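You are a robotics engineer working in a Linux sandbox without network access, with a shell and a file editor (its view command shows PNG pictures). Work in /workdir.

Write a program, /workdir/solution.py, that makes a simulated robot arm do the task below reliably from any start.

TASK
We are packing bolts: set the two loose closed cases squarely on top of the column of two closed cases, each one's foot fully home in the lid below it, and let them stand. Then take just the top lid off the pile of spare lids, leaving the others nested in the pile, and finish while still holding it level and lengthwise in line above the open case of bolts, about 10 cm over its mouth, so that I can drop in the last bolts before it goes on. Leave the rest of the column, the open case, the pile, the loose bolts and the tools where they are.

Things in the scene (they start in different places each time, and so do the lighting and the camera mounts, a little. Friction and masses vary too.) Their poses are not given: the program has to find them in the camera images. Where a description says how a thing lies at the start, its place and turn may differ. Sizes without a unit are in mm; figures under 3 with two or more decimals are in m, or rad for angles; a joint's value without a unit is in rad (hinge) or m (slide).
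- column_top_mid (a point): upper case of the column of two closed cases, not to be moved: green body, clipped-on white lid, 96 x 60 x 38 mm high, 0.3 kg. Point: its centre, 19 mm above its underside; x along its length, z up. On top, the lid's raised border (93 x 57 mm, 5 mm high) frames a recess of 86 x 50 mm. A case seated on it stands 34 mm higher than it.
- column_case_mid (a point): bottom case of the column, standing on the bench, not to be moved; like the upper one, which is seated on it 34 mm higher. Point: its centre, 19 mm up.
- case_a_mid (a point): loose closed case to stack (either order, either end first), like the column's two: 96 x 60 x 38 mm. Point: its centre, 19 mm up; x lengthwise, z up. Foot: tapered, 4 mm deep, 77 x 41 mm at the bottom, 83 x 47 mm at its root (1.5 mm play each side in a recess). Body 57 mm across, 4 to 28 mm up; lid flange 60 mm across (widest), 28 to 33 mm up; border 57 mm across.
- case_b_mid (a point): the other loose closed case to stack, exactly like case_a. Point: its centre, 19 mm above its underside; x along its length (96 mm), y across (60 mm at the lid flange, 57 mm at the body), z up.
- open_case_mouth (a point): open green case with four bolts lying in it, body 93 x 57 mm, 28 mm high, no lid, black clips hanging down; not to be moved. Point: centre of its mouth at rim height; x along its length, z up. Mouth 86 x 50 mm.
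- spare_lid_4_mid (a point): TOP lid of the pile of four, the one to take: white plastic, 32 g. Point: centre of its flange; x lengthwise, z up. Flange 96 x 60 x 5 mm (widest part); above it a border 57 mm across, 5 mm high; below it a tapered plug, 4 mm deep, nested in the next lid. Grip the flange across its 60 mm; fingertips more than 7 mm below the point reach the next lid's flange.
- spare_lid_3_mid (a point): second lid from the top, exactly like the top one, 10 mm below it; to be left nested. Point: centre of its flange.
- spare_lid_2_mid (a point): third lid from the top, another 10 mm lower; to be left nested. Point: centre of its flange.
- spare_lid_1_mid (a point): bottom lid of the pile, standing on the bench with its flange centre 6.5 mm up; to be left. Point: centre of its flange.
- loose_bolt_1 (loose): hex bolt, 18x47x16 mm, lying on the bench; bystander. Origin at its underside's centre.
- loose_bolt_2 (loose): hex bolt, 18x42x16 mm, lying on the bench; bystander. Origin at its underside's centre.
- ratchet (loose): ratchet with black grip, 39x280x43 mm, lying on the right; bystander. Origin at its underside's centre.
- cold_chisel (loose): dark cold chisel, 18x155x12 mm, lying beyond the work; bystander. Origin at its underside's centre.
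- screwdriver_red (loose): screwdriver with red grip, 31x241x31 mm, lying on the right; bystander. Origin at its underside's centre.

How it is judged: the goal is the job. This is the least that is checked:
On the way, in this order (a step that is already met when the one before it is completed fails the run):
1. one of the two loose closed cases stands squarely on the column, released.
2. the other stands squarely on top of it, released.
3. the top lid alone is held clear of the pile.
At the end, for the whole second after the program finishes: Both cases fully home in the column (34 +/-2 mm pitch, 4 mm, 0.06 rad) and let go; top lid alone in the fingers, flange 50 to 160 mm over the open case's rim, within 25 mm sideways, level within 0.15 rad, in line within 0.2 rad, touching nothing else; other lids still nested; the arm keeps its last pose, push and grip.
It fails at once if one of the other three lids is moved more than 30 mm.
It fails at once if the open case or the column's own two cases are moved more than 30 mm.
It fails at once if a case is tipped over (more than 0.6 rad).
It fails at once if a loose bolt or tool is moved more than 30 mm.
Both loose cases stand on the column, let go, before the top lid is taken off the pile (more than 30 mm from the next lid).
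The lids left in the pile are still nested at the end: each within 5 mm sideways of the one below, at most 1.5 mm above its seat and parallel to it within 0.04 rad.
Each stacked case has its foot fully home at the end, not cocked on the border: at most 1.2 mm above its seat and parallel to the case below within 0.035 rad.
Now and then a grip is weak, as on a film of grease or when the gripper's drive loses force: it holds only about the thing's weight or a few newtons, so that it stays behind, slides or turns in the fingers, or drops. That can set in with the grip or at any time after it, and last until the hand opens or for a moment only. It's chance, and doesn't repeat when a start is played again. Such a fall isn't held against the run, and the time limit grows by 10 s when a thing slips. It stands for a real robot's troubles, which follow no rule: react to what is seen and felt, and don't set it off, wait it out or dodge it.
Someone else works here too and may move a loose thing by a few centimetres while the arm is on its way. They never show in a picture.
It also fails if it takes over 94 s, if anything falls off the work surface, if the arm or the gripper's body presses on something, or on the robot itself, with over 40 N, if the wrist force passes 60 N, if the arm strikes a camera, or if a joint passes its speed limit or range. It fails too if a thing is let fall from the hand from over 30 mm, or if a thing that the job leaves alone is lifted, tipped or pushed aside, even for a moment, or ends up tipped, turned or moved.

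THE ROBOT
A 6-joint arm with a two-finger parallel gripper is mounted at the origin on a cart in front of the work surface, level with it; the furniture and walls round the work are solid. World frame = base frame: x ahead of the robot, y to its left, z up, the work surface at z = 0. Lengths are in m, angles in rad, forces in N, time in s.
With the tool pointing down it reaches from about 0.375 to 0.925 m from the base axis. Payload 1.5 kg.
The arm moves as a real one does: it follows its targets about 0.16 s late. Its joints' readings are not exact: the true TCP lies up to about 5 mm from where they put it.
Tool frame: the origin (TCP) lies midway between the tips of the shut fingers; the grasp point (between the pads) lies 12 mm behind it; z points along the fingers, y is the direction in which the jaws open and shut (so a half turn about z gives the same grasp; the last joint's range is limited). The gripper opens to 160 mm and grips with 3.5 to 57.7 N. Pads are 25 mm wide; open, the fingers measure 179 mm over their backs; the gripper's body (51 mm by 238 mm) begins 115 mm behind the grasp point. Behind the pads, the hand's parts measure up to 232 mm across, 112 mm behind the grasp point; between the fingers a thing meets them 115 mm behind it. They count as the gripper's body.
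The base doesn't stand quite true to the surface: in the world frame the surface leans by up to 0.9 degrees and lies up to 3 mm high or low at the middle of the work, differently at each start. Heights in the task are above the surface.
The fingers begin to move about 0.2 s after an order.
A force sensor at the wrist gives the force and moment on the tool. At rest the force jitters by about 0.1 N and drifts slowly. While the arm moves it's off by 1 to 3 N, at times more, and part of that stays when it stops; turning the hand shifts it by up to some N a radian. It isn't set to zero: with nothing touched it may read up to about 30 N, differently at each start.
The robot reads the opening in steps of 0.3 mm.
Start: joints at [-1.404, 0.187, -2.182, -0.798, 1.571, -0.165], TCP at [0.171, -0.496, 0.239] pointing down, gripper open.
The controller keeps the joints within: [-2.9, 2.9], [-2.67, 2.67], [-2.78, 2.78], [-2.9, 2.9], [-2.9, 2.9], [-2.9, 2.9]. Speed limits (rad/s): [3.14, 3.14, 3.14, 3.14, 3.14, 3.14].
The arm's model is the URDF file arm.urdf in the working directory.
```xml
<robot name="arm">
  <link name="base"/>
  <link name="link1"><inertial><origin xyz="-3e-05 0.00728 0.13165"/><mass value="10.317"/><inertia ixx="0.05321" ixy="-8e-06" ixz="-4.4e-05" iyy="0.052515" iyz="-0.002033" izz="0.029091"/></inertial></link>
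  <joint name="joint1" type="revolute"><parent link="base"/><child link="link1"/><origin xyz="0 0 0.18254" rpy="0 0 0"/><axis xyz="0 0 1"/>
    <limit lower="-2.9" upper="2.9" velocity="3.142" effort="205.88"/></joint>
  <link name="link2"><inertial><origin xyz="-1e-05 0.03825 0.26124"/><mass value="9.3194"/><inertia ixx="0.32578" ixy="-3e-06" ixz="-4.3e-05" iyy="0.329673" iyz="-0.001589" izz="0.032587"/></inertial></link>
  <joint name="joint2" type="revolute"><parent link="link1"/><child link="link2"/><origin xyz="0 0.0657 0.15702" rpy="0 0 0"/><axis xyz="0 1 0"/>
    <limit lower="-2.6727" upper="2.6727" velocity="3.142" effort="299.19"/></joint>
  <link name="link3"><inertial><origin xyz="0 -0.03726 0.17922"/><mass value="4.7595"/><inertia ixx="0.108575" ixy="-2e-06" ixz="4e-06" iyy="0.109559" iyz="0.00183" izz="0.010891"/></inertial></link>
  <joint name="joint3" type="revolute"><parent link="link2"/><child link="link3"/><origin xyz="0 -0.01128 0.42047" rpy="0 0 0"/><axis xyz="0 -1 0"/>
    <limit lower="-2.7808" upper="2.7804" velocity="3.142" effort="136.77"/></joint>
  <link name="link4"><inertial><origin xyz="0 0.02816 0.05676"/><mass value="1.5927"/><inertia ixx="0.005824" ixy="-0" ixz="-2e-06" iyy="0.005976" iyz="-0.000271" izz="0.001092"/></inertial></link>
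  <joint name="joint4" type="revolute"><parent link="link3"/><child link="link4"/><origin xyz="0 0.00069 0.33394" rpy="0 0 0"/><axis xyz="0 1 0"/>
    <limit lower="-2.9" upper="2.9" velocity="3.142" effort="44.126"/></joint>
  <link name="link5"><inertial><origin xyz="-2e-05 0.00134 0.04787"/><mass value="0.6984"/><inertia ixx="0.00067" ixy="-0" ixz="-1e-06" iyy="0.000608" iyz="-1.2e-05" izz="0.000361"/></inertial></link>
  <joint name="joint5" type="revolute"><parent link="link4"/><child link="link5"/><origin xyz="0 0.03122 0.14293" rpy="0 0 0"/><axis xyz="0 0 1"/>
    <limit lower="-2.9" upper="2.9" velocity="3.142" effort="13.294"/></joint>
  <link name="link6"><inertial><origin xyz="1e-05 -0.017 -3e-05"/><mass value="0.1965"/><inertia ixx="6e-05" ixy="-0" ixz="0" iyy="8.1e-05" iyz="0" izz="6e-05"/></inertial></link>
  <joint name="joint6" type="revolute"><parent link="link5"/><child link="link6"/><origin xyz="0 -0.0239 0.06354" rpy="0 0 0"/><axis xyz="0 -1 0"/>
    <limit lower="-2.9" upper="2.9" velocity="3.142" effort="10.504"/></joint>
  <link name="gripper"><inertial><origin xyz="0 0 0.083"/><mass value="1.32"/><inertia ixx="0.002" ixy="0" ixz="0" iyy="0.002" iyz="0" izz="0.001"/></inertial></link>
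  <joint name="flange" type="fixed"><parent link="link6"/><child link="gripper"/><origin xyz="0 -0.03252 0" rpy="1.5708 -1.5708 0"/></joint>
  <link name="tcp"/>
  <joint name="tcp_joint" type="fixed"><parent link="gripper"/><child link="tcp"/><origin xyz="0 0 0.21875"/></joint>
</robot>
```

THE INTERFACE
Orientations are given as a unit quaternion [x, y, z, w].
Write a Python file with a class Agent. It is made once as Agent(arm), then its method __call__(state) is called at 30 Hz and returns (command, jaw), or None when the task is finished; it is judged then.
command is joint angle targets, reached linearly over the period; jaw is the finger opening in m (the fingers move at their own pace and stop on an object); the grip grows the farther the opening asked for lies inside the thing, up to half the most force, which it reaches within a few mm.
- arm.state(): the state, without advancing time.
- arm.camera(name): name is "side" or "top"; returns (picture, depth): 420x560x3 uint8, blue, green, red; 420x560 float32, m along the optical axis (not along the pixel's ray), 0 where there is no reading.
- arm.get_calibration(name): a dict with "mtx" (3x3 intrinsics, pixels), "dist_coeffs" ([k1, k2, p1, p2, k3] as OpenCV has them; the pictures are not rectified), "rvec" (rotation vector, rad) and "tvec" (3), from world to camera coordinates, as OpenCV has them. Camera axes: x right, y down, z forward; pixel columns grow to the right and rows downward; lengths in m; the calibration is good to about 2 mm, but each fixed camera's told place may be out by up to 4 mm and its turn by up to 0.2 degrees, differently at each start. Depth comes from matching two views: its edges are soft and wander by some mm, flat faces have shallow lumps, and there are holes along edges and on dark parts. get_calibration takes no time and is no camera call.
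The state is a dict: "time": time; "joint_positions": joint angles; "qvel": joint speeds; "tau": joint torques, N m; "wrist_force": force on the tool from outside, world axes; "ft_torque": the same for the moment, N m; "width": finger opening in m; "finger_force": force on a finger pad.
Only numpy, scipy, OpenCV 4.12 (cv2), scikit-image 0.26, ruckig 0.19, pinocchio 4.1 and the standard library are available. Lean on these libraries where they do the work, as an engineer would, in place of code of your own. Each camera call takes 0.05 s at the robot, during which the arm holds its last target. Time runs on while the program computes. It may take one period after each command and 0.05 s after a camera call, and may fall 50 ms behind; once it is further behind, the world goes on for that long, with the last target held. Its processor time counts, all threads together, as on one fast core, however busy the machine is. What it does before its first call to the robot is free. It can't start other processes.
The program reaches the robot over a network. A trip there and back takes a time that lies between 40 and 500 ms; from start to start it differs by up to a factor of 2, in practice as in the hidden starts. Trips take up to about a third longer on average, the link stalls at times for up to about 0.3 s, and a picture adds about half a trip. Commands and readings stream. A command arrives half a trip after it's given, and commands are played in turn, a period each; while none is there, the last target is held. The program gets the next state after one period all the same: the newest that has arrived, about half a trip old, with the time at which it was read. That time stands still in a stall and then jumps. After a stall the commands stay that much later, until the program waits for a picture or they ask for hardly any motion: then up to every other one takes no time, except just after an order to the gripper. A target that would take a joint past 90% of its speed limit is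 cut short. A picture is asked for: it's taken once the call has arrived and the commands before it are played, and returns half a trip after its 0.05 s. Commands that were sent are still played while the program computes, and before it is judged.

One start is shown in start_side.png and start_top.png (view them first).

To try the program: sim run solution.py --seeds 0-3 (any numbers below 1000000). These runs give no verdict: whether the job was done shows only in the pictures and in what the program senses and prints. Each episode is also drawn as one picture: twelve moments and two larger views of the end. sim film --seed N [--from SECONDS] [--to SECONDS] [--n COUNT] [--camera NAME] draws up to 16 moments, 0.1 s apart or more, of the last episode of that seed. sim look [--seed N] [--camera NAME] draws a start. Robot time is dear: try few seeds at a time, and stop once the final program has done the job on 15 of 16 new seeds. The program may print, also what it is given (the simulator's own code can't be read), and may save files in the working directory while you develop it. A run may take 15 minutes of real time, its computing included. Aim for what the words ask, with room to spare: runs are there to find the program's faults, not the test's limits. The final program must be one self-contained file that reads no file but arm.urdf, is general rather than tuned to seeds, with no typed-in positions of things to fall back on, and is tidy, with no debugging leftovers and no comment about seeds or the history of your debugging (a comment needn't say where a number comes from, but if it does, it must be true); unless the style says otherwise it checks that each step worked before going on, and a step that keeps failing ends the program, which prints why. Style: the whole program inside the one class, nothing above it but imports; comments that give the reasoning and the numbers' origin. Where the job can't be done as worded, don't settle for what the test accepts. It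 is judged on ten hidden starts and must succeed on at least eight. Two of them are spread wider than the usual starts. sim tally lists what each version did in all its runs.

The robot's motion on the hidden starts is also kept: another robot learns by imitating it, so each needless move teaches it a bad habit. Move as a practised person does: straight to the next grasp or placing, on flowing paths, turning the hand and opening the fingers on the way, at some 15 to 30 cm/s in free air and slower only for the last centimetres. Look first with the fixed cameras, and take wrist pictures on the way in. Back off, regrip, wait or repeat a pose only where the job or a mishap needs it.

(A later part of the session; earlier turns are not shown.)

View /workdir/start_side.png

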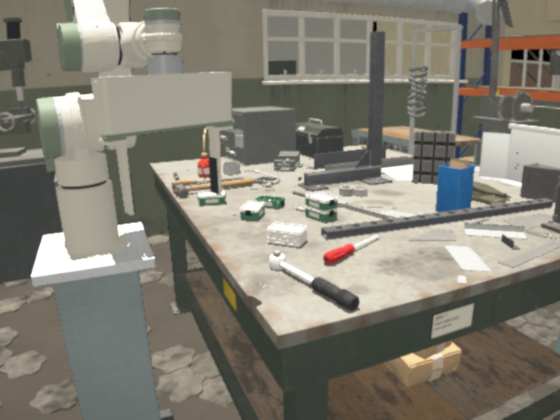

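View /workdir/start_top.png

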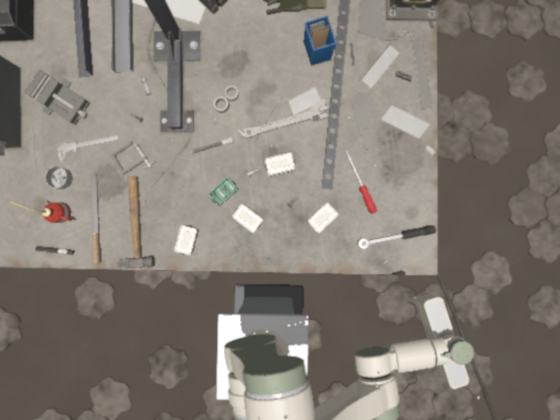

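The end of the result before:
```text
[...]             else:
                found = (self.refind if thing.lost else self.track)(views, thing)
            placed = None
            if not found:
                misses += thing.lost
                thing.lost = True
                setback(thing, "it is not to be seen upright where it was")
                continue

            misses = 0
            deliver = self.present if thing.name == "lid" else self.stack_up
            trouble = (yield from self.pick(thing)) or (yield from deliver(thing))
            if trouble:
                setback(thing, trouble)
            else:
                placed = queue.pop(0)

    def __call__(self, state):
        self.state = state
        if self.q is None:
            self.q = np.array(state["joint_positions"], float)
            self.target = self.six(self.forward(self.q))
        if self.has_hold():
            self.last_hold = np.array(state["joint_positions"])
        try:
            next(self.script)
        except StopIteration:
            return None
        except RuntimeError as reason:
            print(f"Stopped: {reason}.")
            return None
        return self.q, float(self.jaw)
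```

```bash
cd /workdir && sed -n 296,620p solution.py
```

```bash
cd /workdir && sed -n 620,925p solution.py
```

View /workdir/pics/film_39_102.png

```text

    def blocked(self, points, eye, frame, box):
        """Which points a box hides from the eye (slab test)."""
        back = frame.inverse()
        points = self.carry(back, points)
        times = (box[:, None] - points) / (back.act(eye) - points + 1e-12)
        return np.maximum(times.min(0).max(1), 0) < times.max(0).min(1)

    # ---------------------------------------------------------------- the filter

    def assume(self, thing, pose, spread):
        """Forget what was known of a thing's pose and start again from a guess."""
        self.x[thing.slot] = pose
        self.cov[thing.slot, :] = 0
        self.cov[:, thing.slot] = 0
        self.cov[thing.slot, thing.slot] = np.diag(np.square(spread))

    def pose(self, thing):
        return self.x[thing.slot].copy()

    def snap(self, name):
        """A picture, prepared for edge matching, with the arm's readings at that time."""
        picture, depth = self.arm.camera(name)
        self.state = self.arm.state()
        colour = picture.astype(np.float32)
        # Green minus red picks out the cases' bodies against bench, wall and hand alike.
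        return SimpleNamespace(
            name=name, grey=cv2.cvtColor(colour, cv2.COLOR_BGR2GRAY),
            green=np.maximum(colour[..., 1] - colour[..., 2], -15), depth=depth,
            nearest=cv2.erode(np.where(depth > 0, depth, np.float32(9)), np.ones((5, 5))),
            q=np.array(self.state["joint_positions"]), width=self.state["width"])

    def in_sight(self, view, body, points, own=None):
        """Which world points of a body neither a known box nor something nearer hides."""
        eye = self.camera_pose(view.name).translation
        pixels, _, depth = self.project(view.name, points)
        clear = np.all((pixels > 5) & (pixels < [554, 414]), axis=1)
        # Depth is soft and biased, so only what is much nearer counts as in front.
        clear &= self.read(view.nearest, pixels[None], cv2.INTER_NEAREST)[0] > depth - 0.09
        margin = np.array([[-0.003], [0.003]])  # about a pixel of blur
        for other in [self.hand, *self.things.values()]:
            frame = self.locate(other, view.q)[0]
            for index, (shape, place) in enumerate(self.parts(other, frame, view.width)):
                if other is body and own in (None, index):
                    continue
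                box = shape.box + margin
                if other is not self.hand and other is not body:
                    box[0, 2] -= other.below
                clear &= ~self.blocked(points, eye, place, box)
        return clear

    def visible(self, view, body):
        """For each part of a body, the indices of the edge samples that a view shows."""
        eye = self.camera_pose(view.name).translation
        chosen = []
        for index, (shape, frame) in enumerate(
                self.parts(body, self.locate(body, view.q)[0], view.width)):
            ray = frame.actInv(eye) - shape.point
            ray /= np.linalg.norm(ray, axis=1, keepdims=True)
            # A face seen at a grazing angle is too thin to tell its edges apart, except
            # that the silhouette is an edge whichever face it belongs to.
            least = np.where(shape.beyond.any(1), 0, 0.3)
            keep = np.flatnonzero(shape.seen_by[view.name] & ((shape.face * ray).sum(1) > least)
                                  & ((shape.beyond * ray).sum(1) <= 0))
            if len(keep):
                keep = keep[self.in_sight(view, body, self.carry(frame, shape.point[keep]), index)]
            chosen.append(keep)
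        return chosen

    def samples(self, view, body, chosen):
        """The chosen samples in the picture; `normal` points to the darker side."""
        frame, twist = self.locate(body, view.q)
        rows = [np.c_[self.carry(place, shape.point[keep]), shape.along[keep] @ place.rotation.T,
                      shape.out[keep] @ place.rotation.T, shape.sign[keep], shape.green[keep],
                      shape.edge[keep] + 200 * index]
                for index, ((shape, place), keep)
                in enumerate(zip(self.parts(body, frame, view.width), chosen))]
        rows = np.vstack(rows)
        point = rows[:, :3]
        pixel, jac, _ = self.project(view.name, point)
        normal = np.einsum("nij,nj->ni", jac, rows[:, 3:6])[:, ::-1] * [1, -1]
        normal /= np.linalg.norm(normal, axis=1, keepdims=True)
        outward = np.einsum("ni,nij,nj->n", normal, jac, rows[:, 6:9])
        normal *= (np.sign(outward) * rows[:, 9])[:, None]
        twist[:, self.CAMERA[view.name]] -= self.twists(
            np.eye(3), self.camera_pose(view.name).translation)
        return SimpleNamespace(point=point, pixel=pixel, jac=jac, normal=normal, twist=twist,
                               green=rows[:, 10] > 0, edge=rows[:, 11].astype(int))

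    def contrast(self, view, found, pixels):
        """The fall in grey or green over one pixel across each sample's edge.

        It is scaled so that 1 is a clear edge: the green channel has the smaller range.
        """
        fall = np.zeros(pixels.shape[:2], np.float32)
        for rows, image, clear in ((found.green, view.green, 8), (~found.green, view.grey, 20)):
            if rows.any():
                at, half = pixels[rows], found.normal[rows, None] / 2
                fall[rows] = (self.read(image, at - half, cv2.INTER_CUBIC)
                              - self.read(image, at + half, cv2.INTER_CUBIC)) / clear
        return fall

    def match(self, view, body, chosen, radius):
        """How far off each sample's edge lies (px), the derivative of that, and its weight."""
        found = self.samples(view, body, chosen)
        steps = np.arange(-radius - 0.5, radius + 0.6, 0.5)
        fall = self.contrast(view, found,
                             found.pixel[:, None] + steps[:, None] * found.normal[:, None])
        left, mid, right = fall[:, :-2], fall[:, 1:-1], fall[:, 2:]
        peaks = np.where((mid >= left) & (mid > right) & (mid > 0.35), mid, 0)
        best = (np.sqrt(peaks) * np.exp(-0.5 * (steps[1:-1] / radius) ** 2)).argmax(1)
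        left, mid, right, peak = (a[np.arange(len(best)), best] for a in (left, mid, right, peaks))
        offset = steps[best + 1] + 0.25 * (right - left) / np.maximum(2 * mid - left - right, 1e-6)
        pull = np.einsum("ni,nij->nj", found.normal, found.jac)
        jac = np.c_[pull, np.cross(found.point, pull)] @ found.twist
        # Samples of one edge share most of their error (stair steps, model, shading), so a
        # whole edge is trusted to a quarter of a pixel, however long it is.
        count = np.bincount(found.edge)[found.edge]
        weight = np.minimum(peak, 1) / (0.3 ** 2 + count * 0.25 ** 2)
        return np.where(peak > 0, offset, 9.0), jac, weight

    def fit(self, views, bodies, radii=(3, 2, 1.5)):
        """Iterated, outlier-proof filter update.

        Returns, per body and camera, the number of samples in sight and of those matched.
        """
        pairs = [(view, body, self.visible(view, body)) for view in views for body in bodies]
        pairs = [pair for pair in pairs if sum(map(len, pair[2]))]
        tally = {(body.name, view.name): (0, 0) for view in views for body in bodies}
        if not pairs:
            return tally
        prior, information = self.x.copy(), np.linalg.inv(self.cov)
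        for radius in radii:
            matches = [self.match(*pair, radius) for pair in pairs]
            offset, jac, weight = (np.concatenate(part) for part in zip(*matches))
            step = np.zeros_like(prior)
            for scale in np.array([0.8, 0.6, 0.45, 0.35]) * radius:
                trust = weight / (1 + ((offset - jac @ step) / scale) ** 2)
                gained = information + (jac.T * trust) @ jac
                step = np.linalg.solve(gained, jac.T @ (trust * offset)
                                       + information @ (prior - self.x))
            self.x += step
        self.cov = np.linalg.inv(gained)
        for (view, body, _), (offset, jac, _) in zip(pairs, matches):
            tally[body.name, view.name] = len(offset), np.sum(np.abs(offset - jac @ step) < 0.8)
        return tally

    def search(self, views, thing, shifts, turns):
        """Try a thing at shifted and turned poses and keep the one with the best edges.

        Returns its score and that of the pose it had, 1 meaning that all edges are clear.
        """
        start, scores = self.pose(thing), np.zeros((len(turns), len(shifts)))
        pairs = [(view, self.visible(view, thing)) for view in views]
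        pairs = [(view, chosen) for view, chosen in pairs if len(chosen[0])]
        for row, turn in zip(scores, turns):
            self.x[thing.slot] = start + np.r_[0, 0, 0, turn]
            for view, chosen in pairs:
                found = self.samples(view, thing, chosen)
                moves = found.jac @ found.twist[:3, thing.slot][:, :3] @ shifts.T
                fall = self.contrast(view, found, found.pixel[:, None] + moves.transpose(0, 2, 1))
                row += np.tanh(np.maximum(fall, 0)).sum(0)
        scores /= max(1, sum(len(chosen[0]) for _, chosen in pairs))
        before = scores[np.abs(turns).sum(1).argmin(), np.abs(shifts).sum(1).argmin()]
        turn, shift = np.unravel_index(scores.argmax(), scores.shape)
        self.x[thing.slot] = start + np.r_[shifts[shift], turns[turn]]
        return scores.max(), before

    @staticmethod
    def grid(*axes):
        return np.array(list(itertools.product(*axes)), float)

    # ---------------------------------------------------------------- finding things

    def relief(self, view):
        """Heights above the bench in the top view, over the part that the arm can reach."""
        pose = self.bench().actInv(self.camera_pose("top"))
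        eye = pose.translation.astype(np.float32)
        rays = self.cameras["top"].rays @ pose.rotation.T.astype(np.float32)
        ground = eye[:2] - rays[..., :2] * (eye[2] / rays[..., 2:])
        reach = np.hypot(ground[..., 0], ground[..., 1])
        area = (reach < 0.95) & (ground[..., 0] > 0.25)
        left, top, width, height = cv2.boundingRect(
            cv2.dilate(area.astype(np.uint8), np.ones((41, 41))))
        crop = np.s_[top:top + height, left:left + width]
        rays, ground, area, depth = rays[crop], ground[crop], area[crop], view.depth[crop]
        z = eye[2] + rays[..., 2] * depth
        # Depth is off by a centimetre or so as a whole: take heights from the bench in it.
        basis = np.dstack([ground, np.ones_like(z)])
        flat = area & (np.abs(z) < 0.04)
        points, heights = basis[flat][::7], z[flat][::7]
        plane = np.array([0, 0, np.median(heights)])
        for limit in (0.012, 0.008, 0.008):
            near = np.abs(heights - points @ plane) < limit
            plane = np.linalg.lstsq(points[near], heights[near], rcond=None)[0]
        z = (z - basis @ plane).astype(np.float32)
        grey = view.grey[crop] / np.median(view.grey[crop][flat])
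        green = view.green[crop] - np.median(view.green[crop][flat])
        # Anything higher than the finished column is the arm, which hides what is below.
        arm = cv2.dilate(((z > 0.17) & (depth > 0)).astype(np.uint8), np.ones((7, 7))) > 0
        return SimpleNamespace(z=z, grey=grey, green=green, eye=eye, rays=rays, ground=ground,
                               area=area, depth=depth, known=(depth > 0) & ~arm)

    def blobs(self, relief, feature, near=None, radius=None):
        """Lid-sized rectangles in a feature map (0 to 1), best first, by a matched filter."""
        where = relief.area
        if near is not None:
            where = where & (np.linalg.norm(relief.ground - near, axis=2) < radius)
        left, top, width, height = cv2.boundingRect(
            cv2.dilate(where.astype(np.uint8), np.ones((41, 41))))
        crop = np.s_[top:top + height, left:left + width]
        signed = np.where(relief.known, 2 * feature - 1, 0)[crop].astype(np.float32)
        row, column = top + height // 2, left + width // 2
        per_pixel = np.stack([relief.ground[row, column + 1], relief.ground[row + 1, column]])
        per_pixel = (per_pixel - relief.ground[row, column]) * (1 - 0.05 / relief.eye[2])
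        offsets = np.dstack(np.meshgrid(np.arange(-20, 21), np.arange(-20, 21))) @ per_pixel
        yaws = np.arange(16) * np.pi / 16
        scores, insides = [], []
        for yaw in yaws:
            local = offsets @ pin.rpy.rpyToMatrix(0, 0, yaw)[:2, :2]
            outside = (np.abs(local) - self.HALF).max(2)
            inside, ring = outside < 0, (outside > 0.002) & (outside < 0.014)
            kernel = (inside / inside.sum() - ring / ring.sum()) / 2
            scores.append(cv2.filter2D(signed, -1, kernel.astype(np.float32)))
            insides.append(outside < -0.006)
        scores = np.array(scores)
        best = np.where(where[crop], scores.max(0), 0)
        best[:20], best[-20:], best[:, :20], best[:, -20:] = 0, 0, 0, 0
        found = []
        while len(found) < 12 and best.max() > 0.25:
            v, u = np.unravel_index(best.argmax(), best.shape)
            turn = scores[:, v, u].argmax()
            patch = np.s_[top + v - 20:top + v + 21, left + u - 20:left + u + 21]
            inside = insides[turn] & relief.known[patch]
            if inside.any():
                height, grey, green = (float(np.median(a[patch][inside]))
                                       for a in (relief.z, relief.grey, relief.green))
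                ray = relief.rays[top + v, left + u]
                found.append(SimpleNamespace(
                    score=best[v, u], yaw=yaws[turn], height=height, grey=grey, green=green,
                    xy=(relief.eye + ray * (height - relief.eye[2]) / ray[2])[:2]))
            cv2.circle(best, (int(u), int(v)), 14, 0, -1)
        return found

    @staticmethod
    def whiteness(relief):
        """Rises from 0 to 1 as a pixel gets to be a fifth brighter than the bench."""
        return np.clip((relief.grey - 1.08) / 0.14, 0, 1)

    def lid_likeness(self, relief):
        """Raised by over half a case's height, and white. A shadow spoils only the latter."""
        return 0.65 * np.clip((relief.z - 0.011) / 0.016, 0, 1) + 0.35 * self.whiteness(relief)

    def add_thing(self, name, shape, blob, z=0.0):
        """`below` is the height of what it rests on and brings along: a case, or three lids."""
        start = self.BENCH.stop + 6 * self.THINGS.index(name)
        thing = SimpleNamespace(name=name, shape=self.shapes[shape], held=False, below=z,
                                lost=False, felt_home=False, slot=slice(start, start + 6))
        self.things[name] = thing
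        self.assume(thing, [*blob.xy, z, 0, 0, blob.yaw], self.STANDING)

    def sharpen(self, views, thing):
        """From the matched filter's few millimetres and 0.1 rad to within the fit's reach."""
        steps = np.arange(-4, 5) * 0.002
        turns = self.grid([0], [0], np.arange(-3, 4) * 0.06)
        self.search(views, thing, self.grid(steps, steps, [0]), turns)

    def greenness(self, side, thing):
        """From +1 for green walls, beside label and clips, to -1 for white; 0 if hidden."""
        frame = self.locate(thing, side.q)[0]
        eye = frame.actInv(self.camera_pose("side").translation)
        points = self.carry(frame, np.array(
            [c + way * (half - 0.010) * t + [0, 0, z]
             for _, c, n, t, half in self.walls(self.HALF_BODY)
             if n @ eye > 0.4 * np.linalg.norm(eye)
             for way in (-1, 1) for z in (0.011, 0.016, 0.021)]))
        greens = self.read(side.green, self.project("side", points)[0][None])[0]
        votes = np.where(greens > 12, 1, -1)[self.in_sight(side, thing, points)]
        return votes.sum() / (len(votes) + 1)

    def survey(self, top, side):
        """Find the five things and tell them apart."""
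        relief = self.relief(top)
        lids = [blob for blob in self.blobs(relief, self.lid_likeness(relief))
                if 0.022 < blob.height < 0.09 and blob.grey > 0.75 and abs(blob.green) < 15][:4]
        green = cv2.morphologyEx(np.clip((relief.green - 8) / 12, 0, 1), cv2.MORPH_CLOSE,
                                 np.ones((5, 5)))
        tubs = [blob for blob in self.blobs(relief, green) if blob.height < 0.04]
        if len(lids) < 4 or not tubs or max(blob.height for blob in lids) < 0.053:
            raise RuntimeError("the column, two cases, the pile and the open case "
                               "are not all to be seen")
        lids.sort(key=lambda blob: blob.height)
        self.add_thing("column", "case", lids.pop(), self.PITCH)
        self.add_thing("open case", "tub", tubs[0])
        names = ("first case", "second case", "lid")
        for name, blob in zip(names, lids):
            self.add_thing(name, "case", blob)
        for thing in self.things.values():
            self.sharpen([top], thing)
        for name, blob in zip(names, lids):
            blob.xy, blob.yaw = self.pose(self.things[name])[:2], self.pose(self.things[name])[5]

        # The pile is the one whose walls aren't green. Where the side camera can't see the
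        # walls, its 6 mm of extra height decides. A trial fit lines the cameras up for this.
        untried, radii = (self.x.copy(), self.cov.copy()), (4, 4, 3, 2, 1.5)
        self.fit([top, side], list(self.things.values()), radii[:3])
        evidence = [blob.height / 0.02 - self.greenness(side, self.things[name])
                    for name, blob in zip(names, lids)]
        self.x, self.cov = untried
        self.add_thing("lid", "lid", lids.pop(int(np.argmax(evidence))), 3 * self.LID_PITCH)

        # Both cases go to the same place, so the shortest way begins with this one.
        start, column = self.forward(side.q).translation[:2], self.pose(self.things["column"])[:2]
        lids.sort(key=lambda b: np.linalg.norm(b.xy - start) - np.linalg.norm(b.xy - column))
        for name, blob in zip(names, lids):
            self.add_thing(name, "case", blob)
        self.fit([top, side], [self.hand, *self.things.values()], radii)
        self.stack, self.pile = [self.things["column"]], self.pose(self.things["lid"])

        # Tall things round the work, which the hand must avoid when it steps aside to look.
        tall = (relief.z > 0.06) & (relief.depth > 0)
        spots = (relief.eye + relief.rays[tall] * relief.depth[tall, None])[::4, :2]
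        self.clutter = spots[(np.linalg.norm(spots - column, axis=1) > 0.09) & (spots[:, 0] > 0.3)]

    def look(self):
```

```text
    def look(self):
        """Pictures with the arm at rest, and the hand fitted in them."""
        views = [self.snap(name) for name in self.CAMERA]
        self.fit_hand(views)
        return views

    def fit_hand(self, views):
        # The arm's error needn't be the same in every posture: let it wander between looks.
        self.cov[self.JOINTS, self.JOINTS] += np.eye(6) * 0.0005 ** 2
        self.fit(views, [self.hand])

    def in_view(self, views, thing):
        """Whether enough of a thing shows to place it: half its lid, or most of a wall."""
        need = {"top": 24, "side": 40}
        return any(len(self.visible(view, thing)[0]) >= need[view.name] for view in views)

    def measure(self, views, thing, spread):
        """Fit a thing afresh from a rough pose. Returns whether the pictures bear it out."""
        self.assume(thing, self.pose(thing), spread)
        self.sharpen(views, thing)
        seen, matched = np.sum(list(self.fit(views, [thing]).values()), axis=0)
        return self.in_view(views, thing) and matched > 0.6 * seen

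    def track(self, views, thing):
        """The last look before a grasp: someone may have moved the thing a few centimetres."""
        old = self.x.copy(), self.cov.copy()
        shows = self.in_view(views, thing)
        steps = np.arange(-15, 16) * 0.003
        best, unmoved = self.search(views, thing, self.grid(steps, steps, [0]),
                                    self.grid([0], [0], np.arange(-2, 3) * 0.1))
        if thing.name == "lid":
            # White on a pale bench, in the hand's shadow, the pile may show hardly any edges.
            # It isn't expected to move, so only a clear sign of that calls for a better look.
            self.x = old[0]
            return best < 0.75 or unmoved > best - 0.4
        if shows and unmoved > max(0.45, 0.8 * best):
            # The first picture, without the hand and its shadow, remains the better one.
            self.x = old[0]
            return True
        if best > 0.55 and self.measure(views, thing, self.STANDING):
            return True
        self.x, self.cov = old
        return False

    def refind(self, views, thing):
        """Search the top view round the place where a thing was last known to be."""
        relief, place, lid = self.relief(views[0]), self.pose(thing)[:2], thing.name == "lid"
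        # A single lid hardly shows in depth, so it is found by being white.
        feature = self.whiteness(relief) if lid else self.lid_likeness(relief)
        options = []
        for blob in self.blobs(relief, feature, place, 0.25):  # it may skid after a fall
            if blob.height < (0.004 if lid else 0.022) or blob.grey < 0.7 or abs(blob.green) > 15:
                continue
            # Depth reads the recess, 5 mm below the top; it is good to a few millimetres.
            z, spread = blob.height - (thing.shape.box[1, 2] - 0.005), self.ANYHOW
            others = [other for other in self.things.values() if other is not thing
                      and np.linalg.norm(self.pose(other)[:2] - blob.xy) < 0.045]
            away = np.linalg.norm(blob.xy - place)
            if any(z < self.top_of(other) - 0.010 or away > 0.08 for other in others):
                continue  # it is that other thing, not something lying on it
            score = blob.score - away
            if self.stack[-1] in others:
                z = self.top_of(self.stack[-1]) - 0.004
            elif np.linalg.norm(blob.xy - self.pile[:2]) < 0.012 and lid:
                if z < 0.024 or np.linalg.norm(place - self.pile[:2]) > 0.1:
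                    continue  # only the three lids that are to stay
                # Depth may misjudge the pile's height, so any other lid comes first.
                z, spread, score = self.pile[2], self.STANDING, score - 0.4
            elif z < 0.007:
                z, spread = 0.0, self.STANDING
            options.append((score, [*blob.xy, z, 0, 0, blob.yaw], spread))
        old = self.x.copy(), self.cov.copy()
        for _, pose, spread in sorted(options, key=lambda option: -option[0])[:3]:
            self.x[thing.slot] = pose
            self.sharpen(views[:1], thing)
            if self.measure(views, thing, spread) and self.in_view(views[:1], thing):
                thing.lost = False
                return True
            self.x, self.cov = old[0].copy(), old[1].copy()
        return False

    def check_case_grip(self, views, case):
        """Measure how a case sits in the fingers: it may have slid or turned about the pads."""
        before = self.pose(case)
        shifts = self.grid(np.arange(-8, 9) * 0.002, [0], np.arange(-9, 4) * 0.002)
        best, unmoved = self.search(views, case, shifts,
                                    self.grid([0], np.arange(-6, 7) * 0.08, [0]))
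        if best > 0.5 and unmoved < 0.7 * best:
            self.assume(case, self.pose(case), self.SLIPPED)
        else:
            self.x[case.slot] = before
        self.fit(views, [case], (2, 1.5, 1.5))

    def check_lid_grip(self, views, lid):
        """Whether the lid is clearly seen to have turned in the fingers, and if so how far.

        Its few white edges also fit the clutter behind it, so the search is kept narrow.
        """
        before = self.pose(lid)
        shifts = self.grid([-0.002, 0, 0.002], [0], np.arange(-2, 3) * 0.002)
        best, unmoved = self.search(views, lid, shifts,
                                    self.grid([0], np.arange(-8, 9) * 0.04, [0]))
        turned = best > 0.65 and best > unmoved + 0.18
        if not turned:
            self.x[lid.slot] = before
        return turned

    def is_home(self, views):
        """Whether the top case of the column stands squarely in the lid below it."""
        case, under = self.stack[-1], self.stack[-2]
        # The play is 1.5 mm and the foot is out of the recess at 4.5 mm. The pictures may
        # err by a millimetre or so: a case that was felt to go home gets the benefit of that.
        # A case cocked on the border stands 2 mm high and leans by 0.05 rad or more.
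        if case.felt_home:
            self.assume(case, self.pose(case), [0.003, 0.003, 0.0008, 0.01, 0.01, 0.03])
            seen, matched = np.sum(list(self.fit(views, [case]).values()), axis=0)
            fits, limit = seen < 20 or matched > seen / 2, 0.0040
        else:
            spread = [0.005, 0.005, 0.002, 0.02, 0.02, 0.06]
            fits, limit = self.measure(views, case, spread), 0.0028
        apart = self.six(self.se3(self.pose(under)).actInv(self.se3(self.pose(case))))
        if (not fits or np.abs(apart[:2]).max() > limit or abs(self.wrap(apart[5])) > 0.06
                or apart[2] > self.PITCH + 0.0015 or np.abs(apart[3:5]).max() > 0.028):
            return False
        print(f"The {case.name} is home: {1000 * apart[2]:.1f} mm above the one below, "
              f"{1000 * np.abs(apart[:2]).max():.1f} mm off centre.")
        # Being seated fixes its height and tilt, and keeps it within the play.
        rows = np.zeros((5, len(self.x)))
        rows[:, case.slot], rows[:, under.slot] = np.eye(6)[:5], -np.eye(6)[:5]
        noise = np.diag(np.square([0.001, 0.001, 0.0002, 0.002, 0.002]))
        gain = self.cov @ rows.T @ np.linalg.inv(rows @ self.cov @ rows.T + noise)
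        self.x += gain @ ([0, 0, self.PITCH, 0, 0] - rows @ self.x)
        self.cov -= gain @ rows @ self.cov
        return True

    # ---------------------------------------------------------------- planning

    def top_of(self, thing):
        return self.pose(thing)[2] + thing.shape.box[1, 2]

    def posture(self, pose):
        """Joint readings that put the hand truly at a pose in the bench's frame."""
        # With the hand down, joint 1 follows the bearing and the hand's yaw is q1 - q6.
        q = self.q.copy()
        swing = np.arctan2(pose[1], pose[0]) - np.arctan2(self.target[1], self.target[0])
        q[0] += swing
        q[5] += swing - (pose[5] - self.target[5])
        return self.inverse(self.bench() * self.se3(pose), q) - self.x[self.JOINTS]

    def unwound(self, frame, yaw):
        pose = self.six(frame)
        pose[5] = yaw + (pose[5] - yaw + np.pi) % (2 * np.pi) - np.pi
        return pose

    def hand_pose(self, q):
        """The hand's true pose in the bench's frame for some joint readings."""
        return self.unwound(self.bench().actInv(self.locate(self.hand, q)[0]), self.target[5])

    def hand_for(self, pose, grip=(0,) * 6):
        """The hand's pose that brings a thing held at `grip` to `pose`, either end first.

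        The smaller turn is taken unless it winds joint 6 up towards its limit.
        """
        options = []
        for turns in (-1, 0, 1):
            yaw = self.target[5] + self.wrap(pose[5] - self.target[5]) + turns * np.pi
            hand = self.unwound(self.se3([*pose[:3], 0, 0, yaw]) * self.se3(grip).inverse(), yaw)
            wound = abs(self.posture(hand)[5])
            options.append((abs(yaw - self.target[5]) + 0.3 * wound + 10 * (wound > 2.6), hand))
        return min(options, key=lambda option: option[0])[1]

    @staticmethod
    def overlap(a, half_a, b, half_b):
        """Whether two rectangles at the poses a and b overlap, seen from above."""
        a, b = ((tuple(1000 * pose[:2]), tuple(2000 * np.array(half)), np.degrees(pose[5]))
                for pose, half in ((a, half_a), (b, half_b)))
        return cv2.rotatedRectangleIntersection(a, b)[0] != cv2.INTERSECT_NONE

    def safe_height(self, pose):
        """The lowest the TCP may pass over a place, with whatever hangs in the fingers."""
        things = self.things.values()
        # Fingers and load lie within 50 mm of the TCP both ways; 20 mm is kept round that.
        tops = [self.top_of(thing) for thing in things if not thing.held
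                and self.overlap(pose, (0.07, 0.07), self.pose(thing), self.HALF)]
        hang = [-self.pose(thing)[2] for thing in things if thing.held]
        return max([self.TOOLS, *tops]) + max([0, *hang]) + self.CLEARANCE

    def route(self, goal):
        """Legs (end pose, top speed, bow): up, across on the lowest clear slope, and down."""
        start = self.hand_pose(self.q)
        share = np.linspace(0, 1, 21)
        line = start + share[:, None] * (goal - start)
        # A straight line can pass nearer to the base than the arm reaches: bow it outward.
        radius = np.linalg.norm(line[:, :2], axis=1)
        lack = max(0, min(0.38, radius[0], radius[-1]) - radius.min())
        bow = np.r_[lack * line[10, :2] / radius[10], 0, 0, 0, 0]
        line += 4 * (share * (1 - share))[:, None] * bow
        need = np.array([self.safe_height(pose) for pose in line])
        firsts = np.linspace(max(start[2], need[0]), max(start[2], need.max()), 12)
        lasts = ((need[1:] - firsts[:, None] * (1 - share[1:])) / share[1:]).max(1)
        lasts = np.maximum(lasts, goal[2])
        best = np.argmin(firsts + lasts)
        up, over = start.copy(), goal.copy()
        up[2], over[2] = firsts[best], lasts[best]
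        legs = [(up, 0.25, 0)] if up[2] > start[2] + 0.004 else []
        if over[2] < goal[2] + 0.004:
            return legs + [(goal, 0.28, bow)]
        return legs + [(over, 0.28, bow), (goal, 0.12, 0)]

    def free_grasp(self, thing, centred):
        """The grasp and the opening: shifted lengthwise, or narrower, if a neighbour is close."""
        neighbours = [(self.pose(other), self.top_of(other))
                      for other in self.things.values() if other is not thing]
        neighbours.append((self.pile, 0.034))  # the three lids that stay

        def place(along, across):
            return np.r_[self.se3(centred).act(np.array([along, across, 0.0])), centred[3:]]

        for opening, shift in itertools.product((self.OPENING, 0.069),
                                                (0, 0.012, -0.012, 0.024, -0.024)):
            # Each open finger, and the gripper's body, which begins 124 mm above their tips:
            # place across the jaws, height, half size. All have a millimetre or more to spare.
            finger = opening / 2 + 0.0048
            parts = ((finger, -0.003, (0.014, 0.006)), (-finger, -0.003, (0.014, 0.006)),
                     (0, 0.120, (0.032, 0.122)))
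            if not any(centred[2] + above < top
                       and self.overlap(place(shift, across), half, pose, self.HALF)
                       for across, above, half in parts for pose, top in neighbours):
                return place(shift, 0), opening
        raise RuntimeError(f"there is no room for the hand round the {thing.name}")

    def hidden(self, q, thing, margin):
        """The share of a thing and its margin that the arm (as balls) hides from above."""
        hand = self.forward(q)
        joints = [self.data.oMi[i].translation.copy() for i in range(2, 7)]
        balls = [np.c_[np.linspace(a, b, 8), np.full(8, radius)]
                 for a, b, radius in zip(joints, joints[1:], (0.075, 0.06, 0.042, 0.04))]
        body = self.grid([0], np.linspace(-0.095, 0.095, 7), [0.14, 0.21])
        fingers = self.grid([0], [-0.045, 0.045], [0.01, 0.05, 0.09])
        balls += [np.c_[self.carry(hand, points), np.full(len(points), radius)]
                  for points, radius in ((body, 0.033), (fingers, 0.015))]
        balls = np.vstack(balls)
        steps = np.linspace(-1, 1, 4)
        spots = self.grid(steps, steps, [1]) * [*self.HALF + margin, thing.shape.box[1, 2]]
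        eye = self.camera_pose("top").translation
        rays = self.carry(self.bench() * self.se3(self.pose(thing)), spots) - eye
        rays /= np.linalg.norm(rays, axis=1, keepdims=True)
        centres = balls[:, :3] - eye
        miss = (centres ** 2).sum(1) - (rays @ centres.T) ** 2
        return np.mean((miss < balls[:, 3] ** 2).any(1))

    def lookout(self, thing, wanted, misses):
        """Where to stop and look on the way to a thing: right above it, if that will do.

        Otherwise as near to it as leaves the `wanted` things open to the top camera. The
        more often a lost thing was missed, the more room is left round its likely place.
        """
        grasp, start = self.hand_for(self.pose(thing)), self.hand_pose(self.q)
        grasp[2] = self.safe_height(grasp)
        side = SimpleNamespace(name="side", q=self.posture(grasp), width=self.OPENING,
                               nearest=np.full((420, 560), 9, np.float32))
        if thing.name != "lid" and not self.in_view([side], thing) and thing not in wanted:
            wanted = wanted + [thing]  # another thing hides it from the side
        if not wanted:
            return grasp
        bearing = np.arctan2(*(start - grasp)[1::-1])
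        offsets = [radius * np.array([np.cos(angle), np.sin(angle)])
                   for radius in 0.06 * (misses + thing.lost) + np.arange(7) * 0.03
                   for angle in bearing + np.arange(12 if radius else 1) * np.pi / 6]

        def detour(offset):
            return np.linalg.norm(grasp[:2] + offset - start[:2]) + 2 * np.linalg.norm(offset)

        best, best_cost = None, np.inf
        for offset in sorted(offsets, key=detour):
            pose = grasp + np.r_[offset, 0, 0, 0, 0]
            if detour(offset) > best_cost:
                break
            if (not 0.36 < np.linalg.norm(pose[:2]) < 0.84
                    or np.any(np.linalg.norm(self.clutter - pose[:2], axis=1) < 0.13)):
                continue
            pose[2] = self.safe_height(pose)
            q = self.posture(pose)
            cost = detour(offset) + pose[2]
            for other in wanted:
                if other.lost:
                    cost += 2 * self.hidden(q, other, 0.025 + 0.04 * misses)
                else:  # 12 mm for blur and a nudge; most of the outline is enough to fit it
                    cost += max(0, self.hidden(q, other, 0.012) - 0.2)
            if cost < best_cost:
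                best, best_cost = pose, cost
        if best is None:
            raise RuntimeError(f"the {thing.name} is out of reach")
        return best

    # ---------------------------------------------------------------- moving

    def command(self, target):
        self.target = target
        self.q = self.inverse(self.se3(target), self.q)

    def move(self, legs, keep=lambda: True):
        """Run jerk-limited legs, each begun before the last has ended, so that they flow.

        At this jerk an overlap of 0.5 s rounds a corner by 8 mm. As soon as `keep` fails,
        the arm brakes and False is returned.
```

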